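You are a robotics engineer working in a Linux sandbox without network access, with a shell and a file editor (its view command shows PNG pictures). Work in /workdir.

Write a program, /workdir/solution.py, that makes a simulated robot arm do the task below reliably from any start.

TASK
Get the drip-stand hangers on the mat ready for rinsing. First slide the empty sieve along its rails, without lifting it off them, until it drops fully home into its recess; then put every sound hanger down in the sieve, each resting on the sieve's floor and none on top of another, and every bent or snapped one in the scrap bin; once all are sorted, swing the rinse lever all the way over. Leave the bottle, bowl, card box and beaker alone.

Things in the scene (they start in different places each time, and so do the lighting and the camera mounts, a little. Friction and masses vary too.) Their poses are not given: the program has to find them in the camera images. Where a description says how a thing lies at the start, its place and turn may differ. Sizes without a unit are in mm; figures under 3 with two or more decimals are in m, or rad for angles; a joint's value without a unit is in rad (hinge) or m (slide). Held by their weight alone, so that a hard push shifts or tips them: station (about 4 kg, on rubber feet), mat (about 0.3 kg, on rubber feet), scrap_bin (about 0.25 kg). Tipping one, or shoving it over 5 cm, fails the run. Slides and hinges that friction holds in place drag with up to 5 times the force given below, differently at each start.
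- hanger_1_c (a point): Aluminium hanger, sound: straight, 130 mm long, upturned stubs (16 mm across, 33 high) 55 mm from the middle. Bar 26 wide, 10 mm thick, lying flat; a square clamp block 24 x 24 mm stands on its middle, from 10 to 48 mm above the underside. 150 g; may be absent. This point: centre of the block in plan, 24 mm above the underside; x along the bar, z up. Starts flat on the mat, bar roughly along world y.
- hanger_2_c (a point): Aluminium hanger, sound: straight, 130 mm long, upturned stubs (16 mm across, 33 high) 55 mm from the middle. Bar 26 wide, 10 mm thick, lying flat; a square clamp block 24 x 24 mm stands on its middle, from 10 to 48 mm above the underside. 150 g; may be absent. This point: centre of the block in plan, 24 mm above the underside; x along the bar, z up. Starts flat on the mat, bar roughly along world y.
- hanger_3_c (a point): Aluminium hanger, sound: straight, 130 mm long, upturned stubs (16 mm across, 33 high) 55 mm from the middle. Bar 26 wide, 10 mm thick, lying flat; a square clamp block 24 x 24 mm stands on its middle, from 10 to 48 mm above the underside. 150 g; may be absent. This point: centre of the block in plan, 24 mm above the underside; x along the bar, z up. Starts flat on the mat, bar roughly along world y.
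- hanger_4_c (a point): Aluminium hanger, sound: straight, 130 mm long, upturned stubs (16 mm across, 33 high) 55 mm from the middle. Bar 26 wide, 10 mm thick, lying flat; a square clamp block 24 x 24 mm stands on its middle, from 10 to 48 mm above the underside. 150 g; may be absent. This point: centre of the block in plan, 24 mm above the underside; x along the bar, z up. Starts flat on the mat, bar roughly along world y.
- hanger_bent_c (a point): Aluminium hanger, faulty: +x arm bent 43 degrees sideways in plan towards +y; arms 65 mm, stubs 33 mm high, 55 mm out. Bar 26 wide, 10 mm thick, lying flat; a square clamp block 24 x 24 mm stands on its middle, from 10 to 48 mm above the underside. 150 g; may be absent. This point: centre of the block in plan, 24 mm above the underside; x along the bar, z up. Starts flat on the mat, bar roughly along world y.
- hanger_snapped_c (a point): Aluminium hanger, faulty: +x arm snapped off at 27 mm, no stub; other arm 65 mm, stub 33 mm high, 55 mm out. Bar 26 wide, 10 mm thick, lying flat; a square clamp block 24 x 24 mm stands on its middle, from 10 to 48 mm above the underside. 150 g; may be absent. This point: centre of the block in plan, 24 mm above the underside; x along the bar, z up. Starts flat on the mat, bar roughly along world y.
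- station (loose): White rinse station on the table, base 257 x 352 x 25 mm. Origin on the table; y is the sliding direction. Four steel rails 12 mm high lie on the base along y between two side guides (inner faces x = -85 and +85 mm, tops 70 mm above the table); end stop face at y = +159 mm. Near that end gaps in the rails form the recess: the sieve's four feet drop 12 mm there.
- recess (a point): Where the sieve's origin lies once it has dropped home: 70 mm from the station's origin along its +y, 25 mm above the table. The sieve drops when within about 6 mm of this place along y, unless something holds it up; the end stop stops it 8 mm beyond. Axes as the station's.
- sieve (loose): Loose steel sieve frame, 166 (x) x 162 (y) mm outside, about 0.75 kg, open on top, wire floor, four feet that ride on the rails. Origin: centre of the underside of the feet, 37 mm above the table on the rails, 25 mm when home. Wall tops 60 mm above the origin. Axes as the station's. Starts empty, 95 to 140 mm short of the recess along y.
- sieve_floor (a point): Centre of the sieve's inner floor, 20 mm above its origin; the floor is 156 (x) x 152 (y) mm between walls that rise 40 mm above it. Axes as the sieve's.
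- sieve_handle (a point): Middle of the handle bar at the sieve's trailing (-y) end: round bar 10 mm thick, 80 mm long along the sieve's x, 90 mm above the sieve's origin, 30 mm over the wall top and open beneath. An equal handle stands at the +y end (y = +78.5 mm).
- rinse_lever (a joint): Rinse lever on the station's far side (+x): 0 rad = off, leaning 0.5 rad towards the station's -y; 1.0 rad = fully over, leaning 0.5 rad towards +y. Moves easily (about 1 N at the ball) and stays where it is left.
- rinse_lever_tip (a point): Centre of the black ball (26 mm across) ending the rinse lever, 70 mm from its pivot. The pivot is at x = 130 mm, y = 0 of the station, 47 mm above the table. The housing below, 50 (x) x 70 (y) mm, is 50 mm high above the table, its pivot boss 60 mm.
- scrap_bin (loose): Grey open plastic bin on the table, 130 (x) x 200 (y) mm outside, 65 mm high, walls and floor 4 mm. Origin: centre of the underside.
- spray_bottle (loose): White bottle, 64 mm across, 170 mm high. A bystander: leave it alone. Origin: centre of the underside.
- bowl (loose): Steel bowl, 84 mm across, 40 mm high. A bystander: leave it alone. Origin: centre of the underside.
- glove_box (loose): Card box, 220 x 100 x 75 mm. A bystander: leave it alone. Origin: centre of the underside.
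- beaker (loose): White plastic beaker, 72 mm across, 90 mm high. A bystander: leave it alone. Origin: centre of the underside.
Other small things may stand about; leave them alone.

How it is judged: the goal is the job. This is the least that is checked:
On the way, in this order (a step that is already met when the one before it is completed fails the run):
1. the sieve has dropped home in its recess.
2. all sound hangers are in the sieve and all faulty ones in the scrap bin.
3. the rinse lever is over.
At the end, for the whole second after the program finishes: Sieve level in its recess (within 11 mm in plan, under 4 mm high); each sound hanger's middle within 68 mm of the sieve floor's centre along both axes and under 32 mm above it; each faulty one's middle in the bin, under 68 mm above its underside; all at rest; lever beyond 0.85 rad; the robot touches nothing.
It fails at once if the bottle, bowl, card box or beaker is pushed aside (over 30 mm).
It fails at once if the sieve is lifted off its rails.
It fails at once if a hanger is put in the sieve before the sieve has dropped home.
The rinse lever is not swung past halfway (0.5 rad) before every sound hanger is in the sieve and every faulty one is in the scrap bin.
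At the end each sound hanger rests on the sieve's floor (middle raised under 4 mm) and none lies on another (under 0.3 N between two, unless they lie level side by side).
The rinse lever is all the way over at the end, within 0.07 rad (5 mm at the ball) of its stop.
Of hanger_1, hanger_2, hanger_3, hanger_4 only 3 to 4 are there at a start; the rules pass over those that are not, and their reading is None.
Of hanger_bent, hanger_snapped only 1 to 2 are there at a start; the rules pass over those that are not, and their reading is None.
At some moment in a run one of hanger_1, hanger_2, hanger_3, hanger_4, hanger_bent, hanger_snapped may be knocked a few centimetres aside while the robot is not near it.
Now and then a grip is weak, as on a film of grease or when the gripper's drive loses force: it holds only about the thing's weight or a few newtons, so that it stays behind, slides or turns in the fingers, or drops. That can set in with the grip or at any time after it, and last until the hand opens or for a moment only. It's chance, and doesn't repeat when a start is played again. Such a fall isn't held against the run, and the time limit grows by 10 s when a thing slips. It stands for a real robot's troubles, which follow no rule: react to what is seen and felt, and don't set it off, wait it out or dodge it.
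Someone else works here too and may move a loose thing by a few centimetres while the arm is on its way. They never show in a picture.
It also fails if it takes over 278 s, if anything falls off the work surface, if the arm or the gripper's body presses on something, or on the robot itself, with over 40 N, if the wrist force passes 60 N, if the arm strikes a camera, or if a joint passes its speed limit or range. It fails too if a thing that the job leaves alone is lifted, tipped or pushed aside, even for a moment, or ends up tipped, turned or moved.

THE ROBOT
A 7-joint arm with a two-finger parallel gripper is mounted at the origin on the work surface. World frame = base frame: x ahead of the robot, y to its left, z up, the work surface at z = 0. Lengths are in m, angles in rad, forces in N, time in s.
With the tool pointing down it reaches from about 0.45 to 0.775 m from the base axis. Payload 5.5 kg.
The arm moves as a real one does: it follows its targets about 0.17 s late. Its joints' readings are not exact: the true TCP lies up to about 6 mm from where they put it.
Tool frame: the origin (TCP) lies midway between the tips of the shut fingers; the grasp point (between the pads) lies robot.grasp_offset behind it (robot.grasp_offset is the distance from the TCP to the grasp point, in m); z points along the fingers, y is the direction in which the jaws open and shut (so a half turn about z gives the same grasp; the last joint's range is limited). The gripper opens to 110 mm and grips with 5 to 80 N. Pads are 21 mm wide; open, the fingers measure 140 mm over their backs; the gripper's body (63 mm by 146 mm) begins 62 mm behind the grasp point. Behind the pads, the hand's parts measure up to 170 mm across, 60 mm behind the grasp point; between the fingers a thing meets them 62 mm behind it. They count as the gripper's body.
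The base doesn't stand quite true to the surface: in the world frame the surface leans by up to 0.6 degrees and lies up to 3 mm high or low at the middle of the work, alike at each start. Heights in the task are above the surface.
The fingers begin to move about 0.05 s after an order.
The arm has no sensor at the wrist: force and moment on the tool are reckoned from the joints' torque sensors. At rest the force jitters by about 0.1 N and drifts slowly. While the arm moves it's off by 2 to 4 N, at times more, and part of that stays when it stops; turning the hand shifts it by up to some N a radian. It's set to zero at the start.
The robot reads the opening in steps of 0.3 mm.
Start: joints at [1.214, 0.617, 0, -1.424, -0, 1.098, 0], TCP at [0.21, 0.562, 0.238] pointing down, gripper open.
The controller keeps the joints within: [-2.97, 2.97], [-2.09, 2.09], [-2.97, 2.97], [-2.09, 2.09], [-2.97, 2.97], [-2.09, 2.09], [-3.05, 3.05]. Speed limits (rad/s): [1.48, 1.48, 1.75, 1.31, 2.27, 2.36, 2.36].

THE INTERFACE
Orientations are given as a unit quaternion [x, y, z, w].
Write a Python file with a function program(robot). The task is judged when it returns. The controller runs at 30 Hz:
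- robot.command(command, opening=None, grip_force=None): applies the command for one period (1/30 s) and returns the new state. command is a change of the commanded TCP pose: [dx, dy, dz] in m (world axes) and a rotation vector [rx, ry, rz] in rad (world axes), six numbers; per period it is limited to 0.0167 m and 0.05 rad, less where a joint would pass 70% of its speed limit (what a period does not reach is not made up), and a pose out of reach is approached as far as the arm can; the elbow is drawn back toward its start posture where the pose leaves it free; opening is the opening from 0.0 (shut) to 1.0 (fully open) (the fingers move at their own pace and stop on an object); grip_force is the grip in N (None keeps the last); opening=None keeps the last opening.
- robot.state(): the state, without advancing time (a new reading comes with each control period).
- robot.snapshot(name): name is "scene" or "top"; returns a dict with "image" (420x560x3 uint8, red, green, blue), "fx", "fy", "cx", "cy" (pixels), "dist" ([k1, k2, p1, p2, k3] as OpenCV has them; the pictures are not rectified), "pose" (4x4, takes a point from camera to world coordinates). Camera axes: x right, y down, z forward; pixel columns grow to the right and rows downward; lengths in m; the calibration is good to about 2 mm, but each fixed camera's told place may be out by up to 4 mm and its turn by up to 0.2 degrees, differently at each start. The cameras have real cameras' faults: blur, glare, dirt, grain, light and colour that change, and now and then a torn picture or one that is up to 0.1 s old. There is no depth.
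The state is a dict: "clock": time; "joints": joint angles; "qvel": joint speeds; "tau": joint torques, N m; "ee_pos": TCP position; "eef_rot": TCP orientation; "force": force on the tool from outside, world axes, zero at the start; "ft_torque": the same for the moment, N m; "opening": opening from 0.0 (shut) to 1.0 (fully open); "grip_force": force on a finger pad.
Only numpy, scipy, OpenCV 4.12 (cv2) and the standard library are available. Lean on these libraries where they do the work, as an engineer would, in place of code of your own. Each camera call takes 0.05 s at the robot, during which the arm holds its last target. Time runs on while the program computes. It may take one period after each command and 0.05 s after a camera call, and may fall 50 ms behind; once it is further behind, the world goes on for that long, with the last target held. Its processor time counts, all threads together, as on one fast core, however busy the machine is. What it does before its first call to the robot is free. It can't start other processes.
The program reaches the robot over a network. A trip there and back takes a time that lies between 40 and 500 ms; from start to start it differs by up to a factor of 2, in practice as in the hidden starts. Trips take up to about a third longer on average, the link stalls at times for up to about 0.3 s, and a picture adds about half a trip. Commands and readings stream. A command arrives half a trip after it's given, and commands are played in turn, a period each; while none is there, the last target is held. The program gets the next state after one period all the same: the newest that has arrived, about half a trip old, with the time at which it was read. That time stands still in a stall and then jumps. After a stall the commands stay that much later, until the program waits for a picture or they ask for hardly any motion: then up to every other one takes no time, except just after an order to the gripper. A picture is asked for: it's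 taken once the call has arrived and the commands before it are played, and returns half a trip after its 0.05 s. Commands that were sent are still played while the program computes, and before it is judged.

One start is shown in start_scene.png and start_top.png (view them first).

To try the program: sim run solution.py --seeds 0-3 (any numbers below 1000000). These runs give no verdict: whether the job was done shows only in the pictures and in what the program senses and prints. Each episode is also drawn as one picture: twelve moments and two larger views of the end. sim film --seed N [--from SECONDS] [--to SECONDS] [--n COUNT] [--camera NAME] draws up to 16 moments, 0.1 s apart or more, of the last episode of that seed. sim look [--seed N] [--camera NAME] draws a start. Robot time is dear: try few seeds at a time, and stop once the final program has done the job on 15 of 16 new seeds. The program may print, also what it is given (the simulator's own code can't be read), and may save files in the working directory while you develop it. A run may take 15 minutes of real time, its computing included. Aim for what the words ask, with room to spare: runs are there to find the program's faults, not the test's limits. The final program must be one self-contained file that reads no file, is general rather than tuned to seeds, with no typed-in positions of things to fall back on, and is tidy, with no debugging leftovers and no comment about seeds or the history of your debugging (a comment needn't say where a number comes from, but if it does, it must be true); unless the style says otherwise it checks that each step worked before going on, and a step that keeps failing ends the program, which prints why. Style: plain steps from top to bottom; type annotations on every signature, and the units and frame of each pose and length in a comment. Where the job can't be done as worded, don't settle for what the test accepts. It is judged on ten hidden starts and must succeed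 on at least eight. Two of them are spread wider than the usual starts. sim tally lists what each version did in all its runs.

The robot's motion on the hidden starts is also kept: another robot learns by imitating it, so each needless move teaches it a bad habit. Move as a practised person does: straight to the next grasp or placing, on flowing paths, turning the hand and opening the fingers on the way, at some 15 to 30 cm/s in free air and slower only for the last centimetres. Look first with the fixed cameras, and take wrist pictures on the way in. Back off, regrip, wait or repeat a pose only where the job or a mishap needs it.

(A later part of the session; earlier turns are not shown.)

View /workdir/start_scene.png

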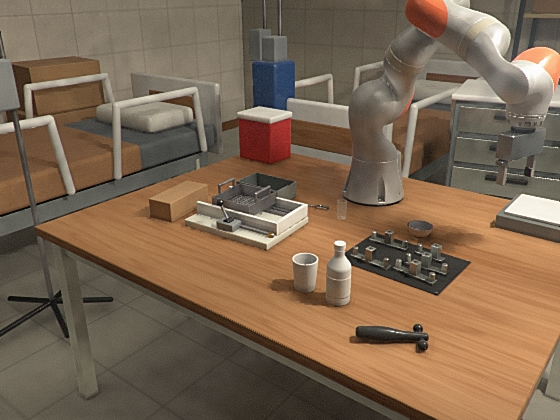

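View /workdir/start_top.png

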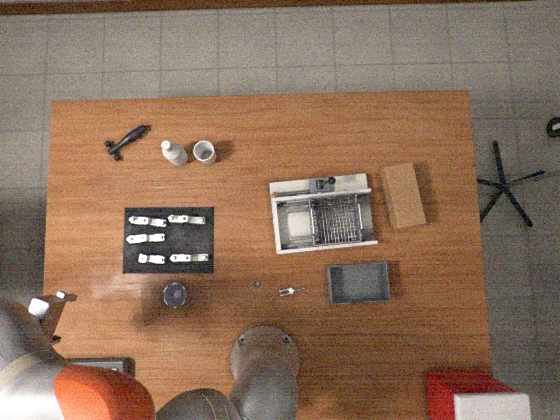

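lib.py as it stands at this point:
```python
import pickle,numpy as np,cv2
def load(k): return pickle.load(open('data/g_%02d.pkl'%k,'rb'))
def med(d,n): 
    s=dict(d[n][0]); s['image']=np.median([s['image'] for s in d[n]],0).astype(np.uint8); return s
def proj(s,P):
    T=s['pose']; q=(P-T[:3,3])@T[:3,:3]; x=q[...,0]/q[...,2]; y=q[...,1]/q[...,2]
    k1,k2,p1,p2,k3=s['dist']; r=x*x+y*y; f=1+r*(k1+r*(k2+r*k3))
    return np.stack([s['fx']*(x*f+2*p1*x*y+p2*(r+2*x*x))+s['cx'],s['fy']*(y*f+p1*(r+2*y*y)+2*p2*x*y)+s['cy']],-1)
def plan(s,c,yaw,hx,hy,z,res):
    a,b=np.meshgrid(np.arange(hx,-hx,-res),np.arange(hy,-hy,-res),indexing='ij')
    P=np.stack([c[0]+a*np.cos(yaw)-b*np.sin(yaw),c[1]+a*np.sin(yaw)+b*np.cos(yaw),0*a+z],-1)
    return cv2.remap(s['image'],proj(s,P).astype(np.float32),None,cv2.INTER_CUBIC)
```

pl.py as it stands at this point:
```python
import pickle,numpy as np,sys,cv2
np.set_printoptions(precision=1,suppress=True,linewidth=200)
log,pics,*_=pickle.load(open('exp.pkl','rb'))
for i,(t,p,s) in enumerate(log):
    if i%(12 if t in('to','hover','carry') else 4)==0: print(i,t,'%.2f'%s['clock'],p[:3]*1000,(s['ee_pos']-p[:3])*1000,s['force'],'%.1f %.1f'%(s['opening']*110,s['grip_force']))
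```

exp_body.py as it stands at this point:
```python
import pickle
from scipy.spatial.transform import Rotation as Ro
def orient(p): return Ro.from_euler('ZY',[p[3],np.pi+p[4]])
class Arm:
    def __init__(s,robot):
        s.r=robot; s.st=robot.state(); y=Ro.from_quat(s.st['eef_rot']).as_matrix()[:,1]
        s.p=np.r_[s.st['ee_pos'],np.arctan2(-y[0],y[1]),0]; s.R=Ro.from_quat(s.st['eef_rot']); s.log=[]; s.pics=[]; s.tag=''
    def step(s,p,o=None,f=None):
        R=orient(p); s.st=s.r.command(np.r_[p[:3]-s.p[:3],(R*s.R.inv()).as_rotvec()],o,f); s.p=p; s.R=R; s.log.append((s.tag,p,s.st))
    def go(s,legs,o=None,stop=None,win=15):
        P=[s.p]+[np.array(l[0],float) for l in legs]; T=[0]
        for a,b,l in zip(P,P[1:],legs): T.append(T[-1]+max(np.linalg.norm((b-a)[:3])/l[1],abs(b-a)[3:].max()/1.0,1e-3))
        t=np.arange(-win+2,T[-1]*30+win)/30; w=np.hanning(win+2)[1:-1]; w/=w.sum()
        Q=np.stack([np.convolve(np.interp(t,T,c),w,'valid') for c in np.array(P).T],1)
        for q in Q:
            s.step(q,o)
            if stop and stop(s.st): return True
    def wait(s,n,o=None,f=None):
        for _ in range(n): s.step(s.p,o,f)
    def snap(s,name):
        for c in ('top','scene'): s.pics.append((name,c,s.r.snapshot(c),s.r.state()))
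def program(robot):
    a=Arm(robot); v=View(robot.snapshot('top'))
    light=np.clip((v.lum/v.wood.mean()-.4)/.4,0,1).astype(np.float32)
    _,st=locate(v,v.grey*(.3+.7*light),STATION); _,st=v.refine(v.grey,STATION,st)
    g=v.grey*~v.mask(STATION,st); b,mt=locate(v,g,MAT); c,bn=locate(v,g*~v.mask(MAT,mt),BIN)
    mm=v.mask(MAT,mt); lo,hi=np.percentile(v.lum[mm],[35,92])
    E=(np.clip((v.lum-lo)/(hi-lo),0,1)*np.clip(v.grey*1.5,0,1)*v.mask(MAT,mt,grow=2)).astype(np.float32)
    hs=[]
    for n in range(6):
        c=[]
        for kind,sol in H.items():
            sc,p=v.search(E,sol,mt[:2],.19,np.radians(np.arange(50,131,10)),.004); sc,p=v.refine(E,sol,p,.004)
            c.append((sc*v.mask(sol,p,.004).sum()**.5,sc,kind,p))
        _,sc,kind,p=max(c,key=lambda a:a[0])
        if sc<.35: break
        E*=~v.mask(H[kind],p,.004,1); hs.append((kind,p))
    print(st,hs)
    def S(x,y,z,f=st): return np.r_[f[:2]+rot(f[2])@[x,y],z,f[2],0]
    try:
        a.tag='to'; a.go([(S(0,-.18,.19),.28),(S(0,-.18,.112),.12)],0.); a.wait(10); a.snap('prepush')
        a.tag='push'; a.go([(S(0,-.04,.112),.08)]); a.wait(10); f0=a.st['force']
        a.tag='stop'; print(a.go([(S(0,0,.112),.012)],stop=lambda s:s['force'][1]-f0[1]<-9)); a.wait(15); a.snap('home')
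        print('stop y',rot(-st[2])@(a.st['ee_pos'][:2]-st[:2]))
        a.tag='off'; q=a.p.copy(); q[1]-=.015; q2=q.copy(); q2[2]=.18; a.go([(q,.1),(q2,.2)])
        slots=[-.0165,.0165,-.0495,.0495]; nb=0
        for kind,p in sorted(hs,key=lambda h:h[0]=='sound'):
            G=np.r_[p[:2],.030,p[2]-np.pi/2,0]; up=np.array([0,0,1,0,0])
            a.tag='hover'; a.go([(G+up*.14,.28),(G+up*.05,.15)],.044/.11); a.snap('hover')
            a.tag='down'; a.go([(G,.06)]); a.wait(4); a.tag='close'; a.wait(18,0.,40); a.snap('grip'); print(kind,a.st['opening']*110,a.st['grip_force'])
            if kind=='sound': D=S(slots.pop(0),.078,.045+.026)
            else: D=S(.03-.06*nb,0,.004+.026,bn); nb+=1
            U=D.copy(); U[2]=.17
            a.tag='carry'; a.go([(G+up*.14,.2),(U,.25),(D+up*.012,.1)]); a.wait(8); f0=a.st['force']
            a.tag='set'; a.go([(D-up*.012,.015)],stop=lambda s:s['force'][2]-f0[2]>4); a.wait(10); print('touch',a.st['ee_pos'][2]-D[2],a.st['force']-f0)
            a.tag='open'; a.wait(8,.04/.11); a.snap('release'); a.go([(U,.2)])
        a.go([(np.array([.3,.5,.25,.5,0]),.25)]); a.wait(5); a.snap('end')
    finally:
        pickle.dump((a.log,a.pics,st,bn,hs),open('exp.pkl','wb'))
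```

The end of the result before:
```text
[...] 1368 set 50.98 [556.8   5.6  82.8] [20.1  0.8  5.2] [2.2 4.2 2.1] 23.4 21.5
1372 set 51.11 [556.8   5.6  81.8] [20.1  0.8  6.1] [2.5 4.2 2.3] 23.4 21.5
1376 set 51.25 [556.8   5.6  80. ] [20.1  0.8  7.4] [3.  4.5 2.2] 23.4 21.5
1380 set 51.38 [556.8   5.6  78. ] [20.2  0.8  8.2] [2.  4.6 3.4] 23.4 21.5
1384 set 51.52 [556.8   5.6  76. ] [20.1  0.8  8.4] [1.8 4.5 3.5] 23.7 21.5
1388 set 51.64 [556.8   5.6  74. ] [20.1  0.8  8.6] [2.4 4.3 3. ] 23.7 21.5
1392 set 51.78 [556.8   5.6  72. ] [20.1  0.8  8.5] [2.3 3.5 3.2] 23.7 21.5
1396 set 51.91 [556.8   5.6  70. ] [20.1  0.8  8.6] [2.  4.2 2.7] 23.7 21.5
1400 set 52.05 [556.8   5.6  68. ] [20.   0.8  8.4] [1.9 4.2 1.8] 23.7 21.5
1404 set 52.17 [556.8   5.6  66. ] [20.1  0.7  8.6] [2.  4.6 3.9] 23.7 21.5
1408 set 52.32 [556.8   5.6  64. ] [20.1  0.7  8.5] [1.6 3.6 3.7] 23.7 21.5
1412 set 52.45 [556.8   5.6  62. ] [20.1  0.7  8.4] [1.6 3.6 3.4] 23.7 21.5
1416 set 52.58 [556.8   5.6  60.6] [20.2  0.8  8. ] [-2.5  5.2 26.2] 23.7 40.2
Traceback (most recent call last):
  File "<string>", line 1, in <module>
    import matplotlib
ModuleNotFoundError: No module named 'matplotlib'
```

```bash
cd /workdir; cat > v.py <<'E'
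import pickle,numpy as np,cv2
log,pics,*_=pickle.load(open('exp.pkl','rb'))
print([p[0] for p in pics[::2]])
T=[cv2.resize(p[2]['image'][110:330,90:420,::-1],None,fx=1.5,fy=1.5) for p in pics if p[1]=='top'][:9]
S=[cv2.resize(p[2]['image'][110:330,160:490,::-1],None,fx=1.8,fy=1.8,interpolation=cv2.INTER_CUBIC) for p in pics if p[1]=='scene'][:9]
for n,L in (('a',T),('b',S)): cv2.imwrite(n+'.png',np.vstack([np.hstack(L[i:i+3]) for i in (0,3,6)]))
E
python3 v.py
```

View /workdir/a.png

View /workdir/b.png

```text
['prepush', 'home', 'hover', 'grip', 'release', 'hover', 'grip', 'release', 'hover', 'grip']
```

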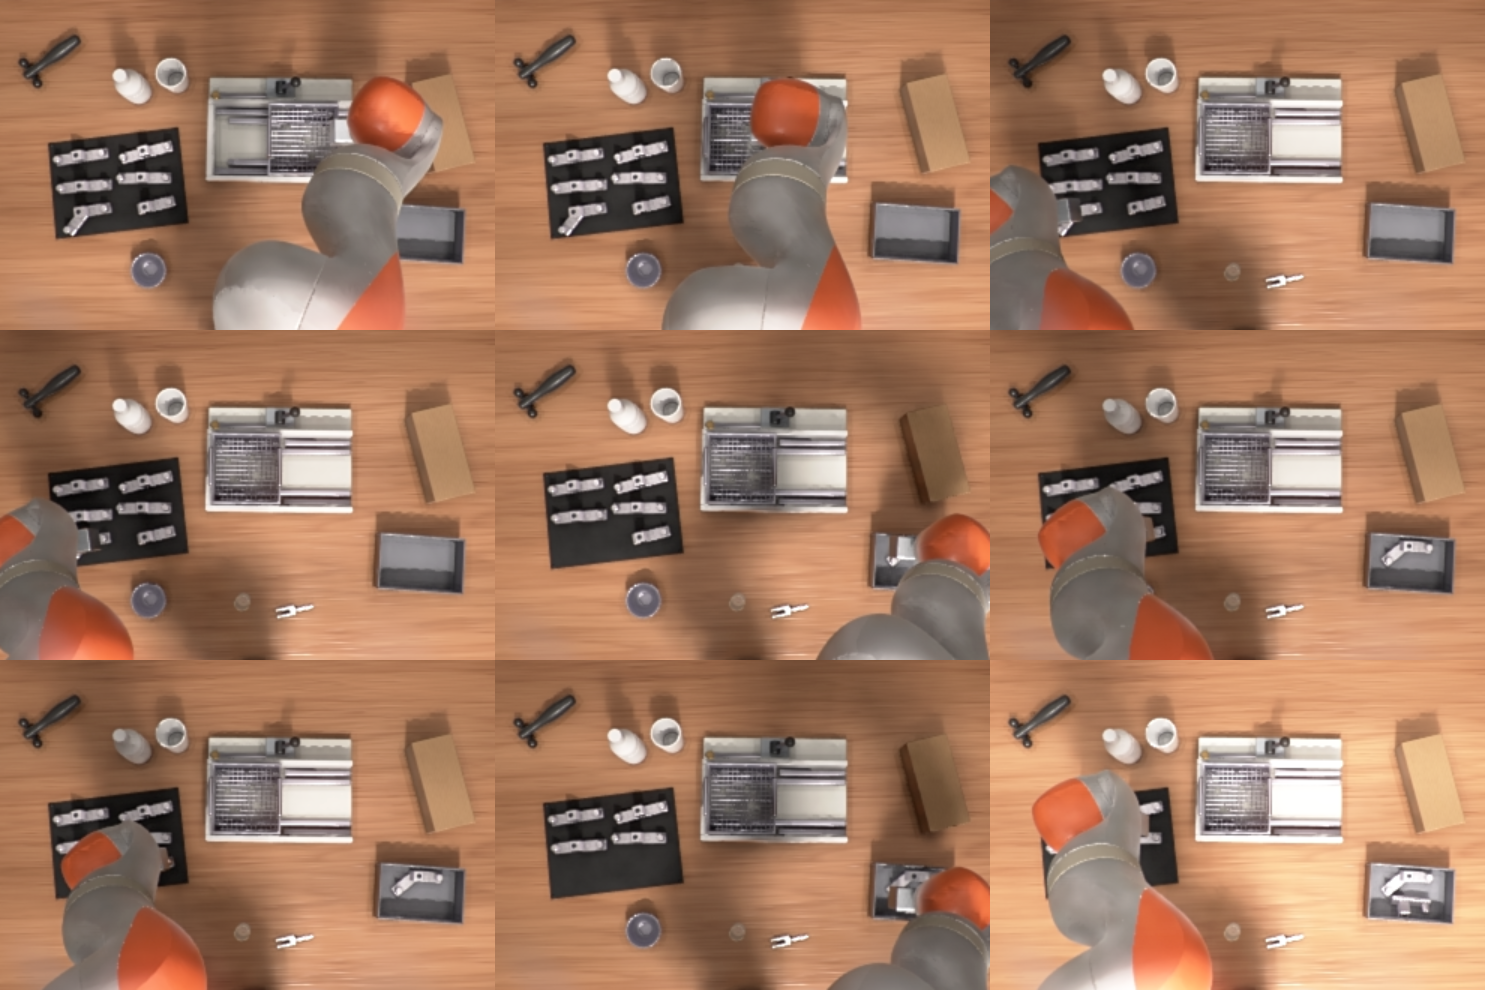

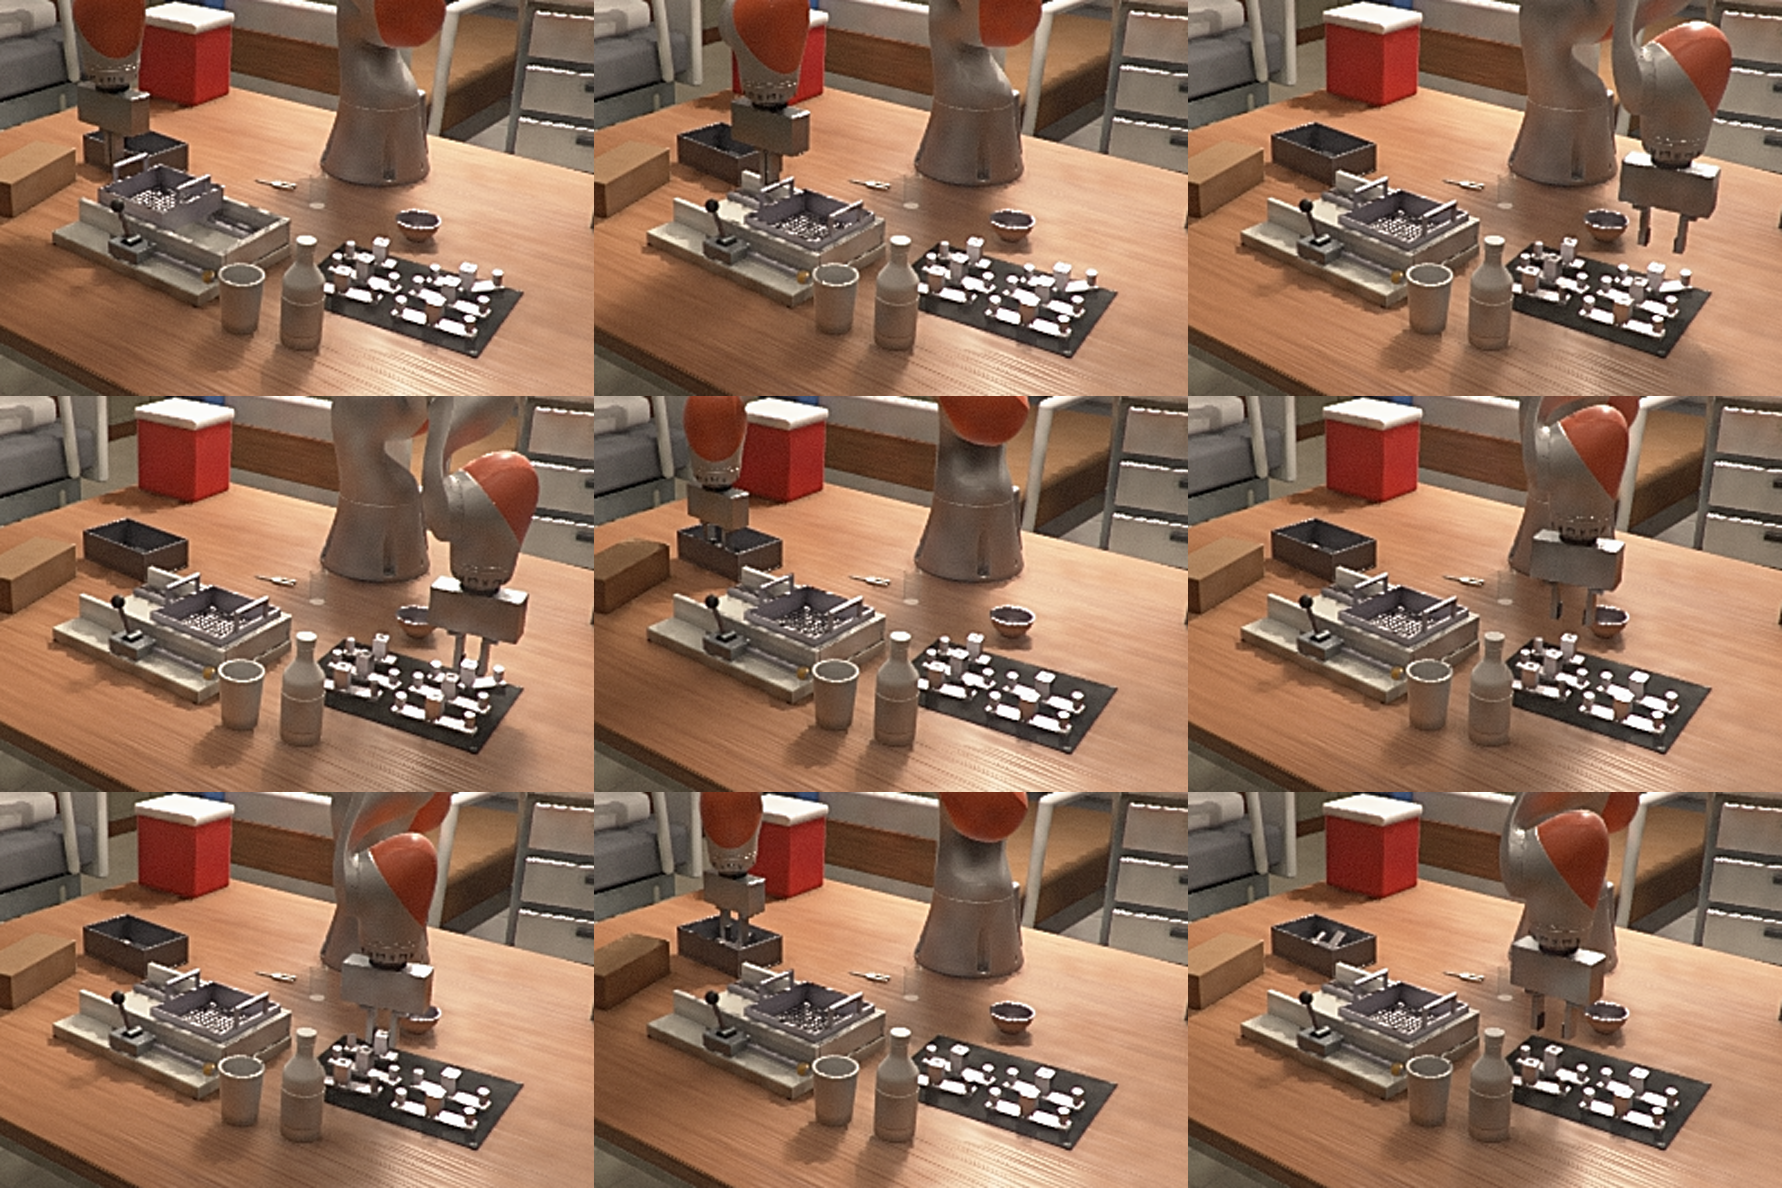

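```bash
cd /workdir; python3 - <<'E'
s=open('exp_body.py').read()
s=s.replace("        for q in Q:\n","        for q in Q:\n            q[:2]*=max(1,.425/np.hypot(*q[:2]))\n")
a=s.index("        a.tag='to'"); b=s.index("    finally")
s=s[:a]+'''        a.wait(1,.2,5); a.tag='to'; a.go([(S(0,-.19,.19),.28),(S(0,-.19,.105),.12)]); a.wait(10)
        a.tag='push'; a.go([(S(0,-.05,.105),.08)]); a.wait(10); f0=a.st['force']
        a.tag='stop'; print(a.go([(S(0,0,.105),.012)],stop=lambda s:s['force'][1]-f0[1]<-14 or s['opening']<.1)); a.wait(15); a.snap('home')
        print('stop y',rot(-st[2])@(a.st['ee_pos'][:2]-st[:2]))
        a.tag='off'; q=a.p.copy(); q[1]-=.015; q2=q.copy(); q2[2]=.18; a.go([(q,.1),(q2,.2)])
        slots=[-.0165,.0165,-.0495,.0495]; nb=0
        for kind,p in hs:
            if kind!='sound': continue
            G=np.r_[p[:2],.030,p[2]-np.pi/2,0]; up=np.array([0,0,1,0,0])
            a.tag='hover'; a.go([(G+up*.14,.28),(G+up*.05,.15)],.044/.11); a.snap('hover')
            a.tag='down'; a.go([(G,.06)]); a.wait(4); a.tag='close'; a.wait(12,0.,40); a.snap('grip'); print(kind,a.st['opening']*110,a.st['grip_force'])
            D=S(slots.pop(0),.078,.045+.026)
            U=D.copy(); U[2]=.17
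            a.tag='carry'; a.go([(G+up*.14,.2),(U,.25),(D+up*.016,.1)]); a.wait(8,0.,[6,8,10,12][nb]); nb+=1; f0=a.st['force']
            a.tag='set'; a.go([(D-up*.012,.02)],stop=lambda s:s['force'][2]-f0[2]>6); a.wait(10); print('touch',a.st['ee_pos'][2]-D[2],a.st['force']-f0)
            a.tag='open'; a.wait(8,.04/.11,20); a.snap('release'); a.go([(U,.2)])
        a.wait(1,0,20); a.tag='to'; a.go([(S(.13,-.085,.17),.2),(S(.13,-.085,.1),.12)]); a.wait(5)
        a.tag='lever'; a.go([(S(.13,-.005,.1),.05)]); a.wait(10); f0=a.st['force']
        a.tag='stop'; a.go([(S(.13,.02,.1),.008)],stop=lambda s:s['force'][1]-f0[1]<-8); a.wait(10); print('lever y',rot(-st[2])@(a.st['ee_pos'][:2]-st[:2]))
        a.tag='to'; a.go([(S(.13,-.02,.11),.1),(S(.1,-.03,.2),.2),(np.array([.3,.5,.25,.5,0]),.25)]); a.wait(5); a.snap('end')
'''+s[b:]
open('exp_body.py','w').write(s)
E
(grep -v "from lib" vis.py; sed -n '/^def proj/,/^def plan/p' lib.py | head -n -1; cat exp_body.py) > exp.py; sim run exp.py --seeds 0; python3 pl.py | grep -E "push|stop|set|lever|carry|close" | cut -c1-120
```

```text
seed 0: stopped at 46.20 s: the force at the wrist passed 60 N (46.2 s, 1.03 s of it while the program computed)
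  peaks (forces smoothed over 0.04 s; joint_speed as a share of its limit): {'wrist_N': 65.16, 'joint_speed': 0.47}; upsets: ['hanger_2 knocked at 43.0 s']
  printed:
    [ 0.58727528 -0.03809657 -0.04756623] [('bent', array([0.38093704, 0.4261366 , 1.71992731])), ('sound', array([0.44458708, 0.43628111, 1.90970207])), ('sound', array([0.50350815, 0.45244424, 1.73881411])), ('sound', array([0.54124106, 0.30115544, 1.67739491])), ('sound', array([0.46701407, 0.27852443, 1.80898632]))]
    True
    stop y [-0.00011526 -0.02531511]
    sound 23.71420814479638 39.98586595058441
    touch -0.002008348784941258 [-0.43521471 -1.36764784 13.72809192]
    sound 23.71420814479638 39.97796952724457
    touch -0.0011587094771613599 [-1.89812326 -0.29219996 19.07015463]
    sound 23.71420814479638 22.484236657619476
seed 0 drawn, picture: /workdir/pics/film_20_0.png
1 run
140 push 5.86 [ 578.2 -227.9  105. ] [-0.  -0.   0.1] [ 4.8 -5.1  0.4] 22.1 0.0
144 push 5.99 [ 578.3 -226.8  105. ] [-0.1 -1.2  0. ] [ 4.8 -5.2  0.4] 22.1 0.0
148 push 6.12 [ 578.5 -221.4  105. ] [-0.3 -6.2 -0. ] [ 4.8 -5.5 -0. ] 22.1 0.0
152 push 6.26 [ 579.  -211.9  105. ] [ -0.7 -13.6  -0. ] [ 5.1 -6.7 -0.9] 22.1 0.0
156 push 6.38 [ 579.5 -201.2  105. ] [ -0.9 -18.8  -0. ] [ 5.2 -6.8 -0. ] 22.1 0.0
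160 push 6.53 [ 580.  -190.6  105. ] [ -0.9 -19.7  -0. ] [ 4.6 -7.1 -0.8] 22.1 0.0
164 push 6.65 [ 580.5 -179.9  105. ] [ -0.9 -20.7  -0. ] [ 4.7 -6.2 -0.5] 22.1 0.0
168 push 6.78 [ 581.  -169.3  105. ] [ -1.  -20.8  -0. ] [ 3.5 -6.6 -0.6] 22.1 0.0
172 push 6.92 [ 581.5 -158.6  105. ] [ -0.9 -20.1  -0. ] [  5.4 -12.   -0.6] 21.8 2.0
176 push 7.06 [ 582. -148.  105.] [ -0.9 -20.2  -0. ] [ 3.9 -7.3 -1.6] 22.1 0.5
180 push 7.18 [ 582.6 -137.3  105. ] [ -1.  -20.8  -0.1] [ 5.  -6.8 -1.5] 22.1 0.5
184 push 7.33 [ 583.1 -126.7  105. ] [ -0.9 -20.2  -0. ] [ 4.6 -8.5 -2.3] 22.1 0.5
188 push 7.46 [ 583.6 -116.   105. ] [ -1.  -20.2  -0.1] [ 5.1 -8.2 -2.3] 22.1 0.5
192 push 7.59 [ 584.1 -105.4  105. ] [ -0.9 -20.2  -0. ] [ 5.2 -6.7 -2. ] 22.1 0.5
196 push 7.72 [584.5 -95.5 105. ] [ -0.9 -19.4  -0. ] [ 4.9 -6.8 -2.6] 22.1 0.5
200 push 7.86 [584.8 -89.6 105. ] [ -0.7 -14.8  -0. ] [ 5.6 -7.5 -0.7] 22.1 0.5
204 push 7.98 [584.9 -88.1 105. ] [-0.4 -7.9 -0. ] [ 4.5 -7.2 -1. ] 22.1 0.5
208 push 8.12 [584.9 -88.  105. ] [-0.1 -2.3 -0.1] [ 5.1 -6.2 -1.1] 22.1 0.5
212 push 8.26 [584.9 -88.  105. ] [-0.1 -0.7 -0.1] [ 4.7 -7.4 -0.9] 22.1 0.5
216 push 8.39 [584.9 -88.  105. ] [-0.  -0.2 -0. ] [ 4.4 -7.6 -0.5] 22.1 0.5
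220 stop 8.52 [584.9 -88.  105. ] [-0.  -0.2 -0. ] [ 4.5 -7.7 -0.5] 22.1 0.5
224 stop 8.66 [584.9 -87.3 105. ] [-0.1 -0.8 -0. ] [ 4.5 -7.7 -0.7] 22.1 0.5
228 stop 8.79 [585. -86. 105.] [-0.1 -1.9 -0. ] [ 4.6 -7.7 -0.7] 22.1 0.5
232 stop 8.93 [585.1 -84.4 105. ] [-0.1 -2.6 -0. ] [ 4.5 -6.5  0.3] 22.1 0.0
236 stop 9.06 [585.1 -82.8 105. ] [-0.1 -2.9 -0. ] [ 3.5 -7.1 -0.1] 22.1 0.0
240 stop 9.19 [585.2 -81.2 105. ] [-0.1 -3.2 -0. ] [ 4.  -8.7  0.1] 22.1 0.6
244 stop 9.32 [585.3 -79.6 105. ] [-0.1 -3.1 -0. ] [ 4.2 -7.9  0.1] 22.1 0.6
248 stop 9.45 [585.4 -78.1 105. ] [-0.2 -3.2 -0. ] [ 4.1 -7.8 -1. ] 22.1 0.6
252 stop 9.59 [585.4 -76.5 105. ] [-0.2 -3.1 -0.1] [ 4.3 -7.8 -1.2] 22.1 0.5
256 stop 9.72 [585.5 -74.9 105. ] [-0.2 -3.5 -0. ] [ 4.5 -8.9 -1.6] 22.1 0.6
260 stop 9.85 [585.6 -73.3 105. ] [-0.2 -3.8 -0.1] [ 4.8 -8.6 -0.9] 22.1 0.5
264 stop 9.98 [585.7 -71.7 105. ] [-0.2 -3.8 -0.1] [ 4.4 -9.3 -0.6] 22.1 0.5
268 stop 10.12 [585.8 -70.1 105. ] [-0.2 -3.7 -0.1] [ 4.7 -7.4 -0.6] 22.1 0.6
272 stop 10.26 [585.8 -68.5 105. ] [-0.4 -4.2 -0.1] [  2.1 -17.3   0.4] 21.8 5.0
276 stop 10.39 [585.9 -66.9 105. ] [-0.4 -4.4 -0. ] [  2.  -16.6   0.2] 19.0 5.0
280 stop 10.53 [586.  -65.3 105. ] [-0.4 -4.4 -0. ] [  1.8 -16.2   0.1] 15.7 5.0
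284 stop 10.66 [586.1 -63.7 105. ] [-0.4 -4.5 -0. ] [  2.7 -16.7   0.4] 12.7 5.0
288 stop 10.79 [586.1 -62.5 105. ] [-0.3 -4.1 -0. ] [  2.  -16.3   0.9] 9.4 5.0
292 stop 10.93 [586.1 -62.5 105. ] [-0.3 -2.5 -0.1] [  1.9 -16.    0.4] 6.1 5.0
296 stop 11.06 [586.1 -62.5 105. ] [-0.2 -1.2 -0.1] [  2.4 -16.1   0.1] 3.9 5.0
300 stop 11.18 [586.1 -62.5 105. ] [-0.2 -1.  -0. ] [  2.  -16.3  -0.5] 3.0 5.0
468 close 17.48 [444.6 436.3  30. ] [-0.  -0.1  0.6] [ 3.4 -4.8 -0.1] 44.1 0.0
472 close 17.61 [444.6 436.3  30. ] [-0.  -0.1  0.2] [ 3.1 -4.6 -0.6] 44.1 0.0
476 close 17.75 [444.6 436.3  30. ] [-0.  -0.   0.1] [ 2.9 -4.7  1.2] 23.7 40.0
480 carry 18.25 [444.6 436.3  30.2] [ 0.  -0.1 -0.2] [ 2.9 -4.7  1.6] 23.7 40.0
492 carry 18.65 [444.6 436.3  76.7] [ -0.2  -0.2 -37.2] [ 3.3 -2.4 -4.9] 23.7 39.9
504 carry 19.05 [445.7 432.9 153.8] [ -0.9   3.5 -45.7] [ 5.2 -3.2 -3.9] 23.7 39.9
516 carry 19.44 [470.6 357.1 170. ] [-17.4  54.3  -4.7] [ 3.5 -0.7 -1.6] 23.7 39.9
528 carry 19.85 [501.8 262.1 170. ] [-18.4  57.6  -0.1] [ 3.4 -2.5 -2. ] 23.7 39.9
540 carry 20.25 [533.  167.1 170. ] [-18.6  58.1  -0. ] [ 4.3 -2.9 -2.6] 23.7 39.9
552 carry 20.65 [563.9  72.8 169.7] [-18.9  59.1   0.2] [ 4.9 -3.6 -2.1] 23.7 39.9
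564 carry 21.05 [574.5  40.6 143.3] [-3.3 10.8 20.6] [ 4.  -6.2 -0.9] 23.7 39.9
576 carry 21.45 [574.5  40.6 103.4] [-0.   0.  24.9] [ 4.  -3.7 -1.6] 23.7 39.9
588 carry 21.85 [574.5  40.6  87. ] [-0.1 -0.   5.9] [ 5.1 -4.8 -0.8] 23.7 39.9
600 set 22.15 [574.5  40.6  86.9] [-0.1 -0.   0.3] [ 4.3 -4.8 -0.6] 24.0 6.0
604 set 22.38 [574.5  40.6  85.8] [-0.  -0.   1.2] [ 4.3 -4.7 -0.5] 24.0 6.0
608 set 22.51 [574.5  40.6  83.6] [-0.1 -0.   3.3] [ 4.3 -4.7 -0.4] 24.0 6.0
612 set 22.64 [574.5  40.6  81. ] [-0.  -0.1  5.7] [ 4.2 -4.9 -0.6] 24.0 6.0
616 set 22.78 [574.5  40.6  78.3] [-0.  -0.   7.3] [ 4.9 -4.9 -0.7] 24.0 6.0
620 set 22.92 [574.5  40.6  75.7] [-0.  -0.1  7.9] [ 4.6 -4.5 -0.3] 24.0 6.0
624 set 23.05 [574.5  40.6  73. ] [ 0.  -0.1  8.1] [ 4.3 -6.1  0. ] 24.0 6.0
628 set 23.18 [574.5  40.6  70.3] [-0.1 -0.   8.2] [ 4.4 -5.4 -1.3] 24.0 6.0
632 set 23.32 [574.5  40.6  67.7] [-0.  -0.   8.1] [ 4.3 -4.1  3.4] 24.0 6.0
636 set 23.45 [574.5  40.6  67. ] [ 0.3 -0.   6.5] [ 3.3 -4.9 13.2] 24.0 6.0
640 set 23.58 [574.5  40.6  67. ] [ 0.4 -0.1  3.9] [ 4.8 -6.2 13.1] 24.0 6.0
804 close 30.32 [503.5 452.4  30. ] [ 0.  -0.   0.3] [ 4.8 -3.6  1.1] 44.1 0.0
808 close 30.47 [503.5 452.4  30. ] [-0.  -0.1  0.1] [ 5.3 -3.6  1. ] 44.1 0.0
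812 close 30.60 [503.5 452.4  30. ] [-0. -0. -0.] [ 5.2 -3.6  1.1] 35.0 0.0
816 carry 31.20 [503.5 452.4  30.2] [-0.  -0.  -0.2] [ 4.7 -4.   2.3] 23.7 40.0
828 carry 31.60 [503.5 452.4  76.7] [ -0.2  -0.2 -37.2] [ 4.  -3.9 -4.7] 23.7 39.9
840 carry 32.00 [504.4 449.  153.8] [ -0.6   3.6 -48.3] [ 4.4 -2.8 -0.2] 23.7 39.9
852 carry 32.40 [523.8 371.6 170. ] [-19.   75.7 -19. ] [ 4.3 -0.7 -2.7] 23.7 39.9
864 carry 32.80 [548.2 274.6 170. ] [-24.4  99.   -0.3] [ 3.6 -2.7 -2.2] 23.7 39.9
876 carry 33.20 [572.6 177.7 170. ] [-24.5  99.3  -0.1] [ 3.6 -3.2 -1.7] 23.7 39.9
888 carry 33.60 [596.9  80.9 169.9] [-24.4  99.2   0. ] [ 5.1 -4.  -1.7] 23.7 39.9
900 carry 33.99 [607.5  39.  147.2] [-11.3  46.7  22.5] [ 4.7 -4.9 -2.7] 23.7 39.9
912 carry 34.40 [607.5  39.  107.2] [-0.2  1.1 40.4] [ 5.1 -5.6 -1.1] 23.7 39.9
924 carry 34.79 [607.5  39.   87. ] [ 0. -0. 22.] [ 5.3 -5.9 -0.7] 23.7 39.9
936 set 35.20 [607.5  39.   87. ] [-0.1 -0.   0.7] [ 4.5 -4.9 -1.7] 24.0 8.0
940 set 35.33 [607.5  39.   86.5] [-0.1 -0.1  0.6] [ 4.3 -5.1 -1.2] 24.0 8.0
944 set 35.47 [607.5  39.   84.9] [-0.1 -0.1  2.1] [ 4.4 -5.4 -1.3] 24.0 8.0
948 set 35.60 [607.5  39.   82.3] [-0.  -0.1  4.5] [ 4.3 -5.5 -1.2] 24.0 8.0
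952 set 35.73 [607.5  39.   79.7] [-0.   0.   6.6] [ 4.2 -5.2 -0.7] 24.0 8.0
956 set 35.87 [607.5  39.   77. ] [-0.  -0.   7.7] [ 3.4 -5.4 -0.5] 24.0 8.0
960 set 36.00 [607.5  39.   74.3] [-0.  -0.   8.1] [ 4.1 -5.4  0.8] 24.0 8.0
964 set 36.13 [607.5  39.   71.7] [-0.  -0.   8.1] [ 4.8 -5.2  0.5] 24.0 8.0
968 set 36.27 [607.5  39.   69. ] [-0.1 -0.1  8.1] [ 5.1 -4.9 -0.8] 24.0 8.0
972 set 36.40 [607.5  39.   67.7] [ 0.2 -0.   7.2] [ 1.7 -5.3 16.8] 24.0 8.1
976 set 36.53 [607.5  39.   67.7] [ 0.4 -0.   4.7] [ 3.7 -5.1 17.3] 24.0 8.1
980 set 36.67 [607.5  39.   67.7] [ 0.5 -0.   2.2] [ 3.3 -5.1 17. ] 24.0 8.1
1124 close 42.28 [541.2 301.2  30. ] [-0.  -0.1  0.4] [ 4.7 -4.7 -0.2] 44.1 0.0
1128 close 42.42 [541.2 301.2  30. ] [-0.  -0.1  0.1] [ 4.6 -4.8  0.1] 37.2 0.0
1132 close 42.55 [541.2 301.2  30. ] [ 0.1 -0.1  0.1] [ 4.5 -5.2  2.7] 23.7 40.0
1140 carry 43.14 [541.2 301.2  32.8] [-0.  -0.1 -2.8] [ 5.3 -5.   0.7] 24.0 8.7
1152 carry 43.54 [541.2 301.2  96.7] [ -0.1  -0.1 -44.3] [ 3.5 -4.4 -3. ] 11.9 0.0
1164 carry 43.88 [541.3 286.6 165.1] [  0.2  14.6 -50.3] [ 5.1 -4.3 -2.3] 0.6 0.0
1176 carry 44.34 [541.4 192.8 170. ] [ 0.1 78.6 -3.1] [ 2.9 -1.9 -0.7] 0.6 0.0
1188 carry 44.74 [541.5  92.9 170. ] [ 0.5 83.5  0. ] [ 3.2 -3.9 -1.2] 0.6 0.0
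1200 carry 45.14 [541.5  42.2 150.2] [ 0.5 36.1 19. ] [ 4.7 -4.5  0.4] 0.6 0.0
1212 carry 45.54 [541.5  42.2 110.3] [ 0.1  0.7 33.1] [ 4.8 -5.5  0.3] 0.6 0.0
1224 carry 45.94 [541.5  42.2  87.1] [ 0.1 -0.  17.6] [ 5.1 -4.6 -0.3] 0.6 0.0
```

View /workdir/pics/film_20_0.png

```bash
cd /workdir; cp exp.pkl exp0.pkl; cat > v.py <<'E'
import pickle,numpy as np,cv2
from lib import *
np.set_printoptions(precision=1,suppress=True,linewidth=200)
log,pics,st,*_=pickle.load(open('exp.pkl','rb'))
print([p[0] for p in pics[::2]])
T=[plan(p[2],st[:2]+[0,.07],st[2],.12,.14,.06,.0005)[...,::-1] for p in pics if p[1]=='top' and p[0] in('hover','grip')]
cv2.imwrite('a.png',np.vstack([np.hstack(T[i:i+3]) for i in (0,3)]))
for i in range(1130,1156): t,p,s=log[i]; print(i,t,'%.2f'%s['clock'],s['ee_pos']*1000,s['force'],'%.1f %.1f'%(s['opening']*110,s['grip_force']))
for t,p,s in log[-8:]:print(t,'%.2f'%s['clock'],s['ee_pos']*1000,s['force'],'%.1f %.1f'%(s['opening']*110,s['grip_force']))
E
python3 v.py; sim film --seed 0 --from 42.4 --to 46.2 --n 12 --camera scene
```

View /workdir/a.png

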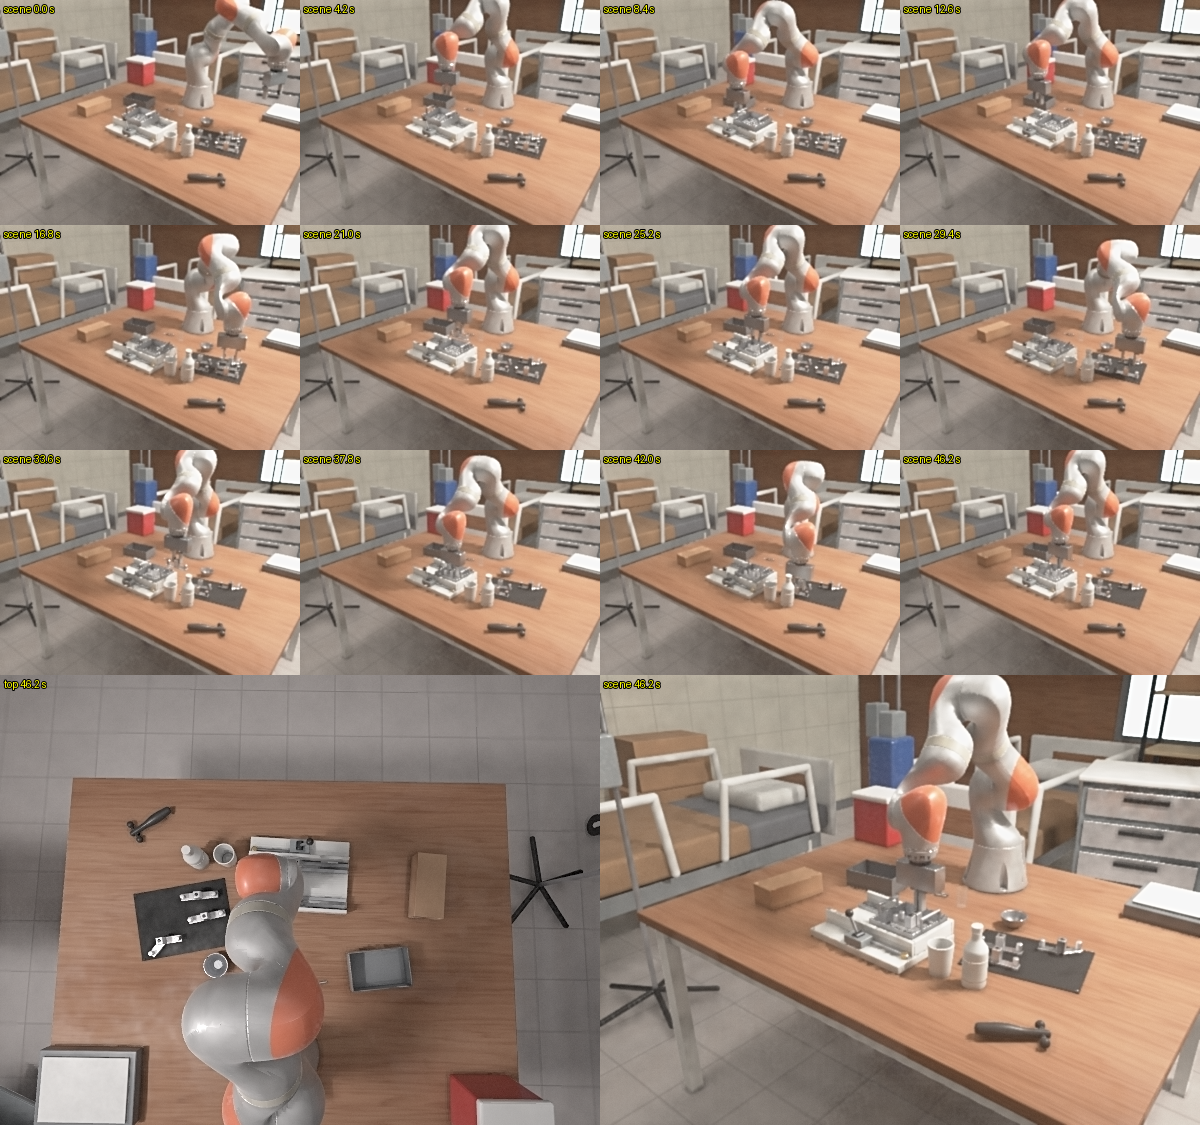

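```text
['home', 'hover', 'grip', 'release', 'hover', 'grip', 'release', 'hover', 'grip']
1130 close 42.48 [541.2 301.2  30. ] [ 4.9 -5.7  2.5] 23.7 40.0
1131 close 42.52 [541.3 301.1  30.1] [ 4.5 -5.2  2.7] 23.7 40.0
1132 close 42.55 [541.3 301.1  30.1] [ 4.5 -5.2  2.7] 23.7 40.0
1133 close 42.58 [541.2 301.1  30. ] [ 4.5 -5.2  2.8] 23.7 40.0
1134 close 42.61 [541.3 301.1  30. ] [ 4.4 -5.2  2.8] 23.7 40.0
1135 close 42.65 [541.3 301.1  30.1] [ 5.  -5.5  2.6] 23.7 22.5
1136 carry 43.00 [541.3 301.1  30. ] [ 5.1 -4.9  1. ] 24.0 8.7
1137 carry 43.04 [541.3 301.1  30. ] [ 5.1 -4.9  0.9] 24.0 8.7
1138 carry 43.07 [541.3 301.1  30. ] [ 5.1 -4.9  0.9] 24.0 8.7
1139 carry 43.11 [541.3 301.1  30. ] [ 5.2 -5.   0.8] 24.0 8.7
1140 carry 43.14 [541.2 301.1  30. ] [ 5.3 -5.   0.7] 24.0 8.7
1141 carry 43.17 [541.3 301.1  30. ] [ 5.4 -5.3  0.4] 24.0 8.7
1142 carry 43.21 [541.2 301.1  30.1] [ 5.2 -5.4 -0.2] 24.0 8.7
1143 carry 43.24 [541.2 301.1  30.4] [ 5.2 -5.1 -0.4] 24.0 8.7
1144 carry 43.27 [541.2 301.   30.8] [ 5.2 -4.8 -1.3] 23.7 8.7
1145 carry 43.31 [541.2 301.   31.6] [ 5.2 -3.8 -1.9] 23.7 8.7
1146 carry 43.34 [541.1 301.1  32.7] [ 4.6 -3.9 -3.1] 23.7 8.7
1147 carry 43.38 [541.1 301.1  34.4] [ 4.2 -3.3 -4.6] 23.7 8.7
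1148 carry 43.41 [541.1 301.   36.6] [ 4.1 -3.7 -4.5] 23.7 8.7
1149 carry 43.44 [541.1 301.1  39.6] [ 3.6 -4.2 -4.1] 23.7 8.7
1150 carry 43.48 [541.1 301.1  43.2] [ 4.3 -3.8 -3.8] 23.7 8.7
1151 carry 43.51 [541.1 301.1  47.5] [ 4.2 -4.3 -3.5] 23.2 8.4
1152 carry 43.54 [541.2 301.   52.3] [ 3.5 -4.4 -3. ] 11.9 0.0
1153 carry 43.58 [541.2 301.1  57.7] [ 4.  -3.8 -2.5] 5.8 0.0
1154 carry 43.60 [541.3 301.1  62. ] [ 4.3 -4.3 -2.6] 3.3 0.0
1155 carry 43.64 [541.3 301.2  69.5] [ 4.4 -3.9 -1. ] 1.4 0.0
carry 45.91 [541.6  42.1 107.8] [ 5.  -4.5  0.7] 0.6 0.0
carry 45.94 [541.6  42.1 104.7] [ 5.1 -4.6 -0.3] 0.6 0.0
carry 45.98 [541.6  42.1 101.8] [ 4.3 -5.2 -0.8] 0.6 0.0
carry 46.00 [541.6  42.2  99.8] [ 4.1 -4.6 -0.3] 0.6 0.0
carry 46.03 [541.5  42.2  97.2] [ 4.8 -5.   0.4] 0.6 0.0
carry 46.08 [541.5  42.1  94.5] [ 4.8 -5.6  0.9] 0.6 0.0
carry 46.11 [541.5  42.1  92.7] [ 4.5 -5.4  1. ] 0.6 0.0
carry 46.14 [541.5  42.2  91.2] [-5.1 -5.7 44.9] 0.6 23.1
picture: /workdir/pics/part_0_0.png
```

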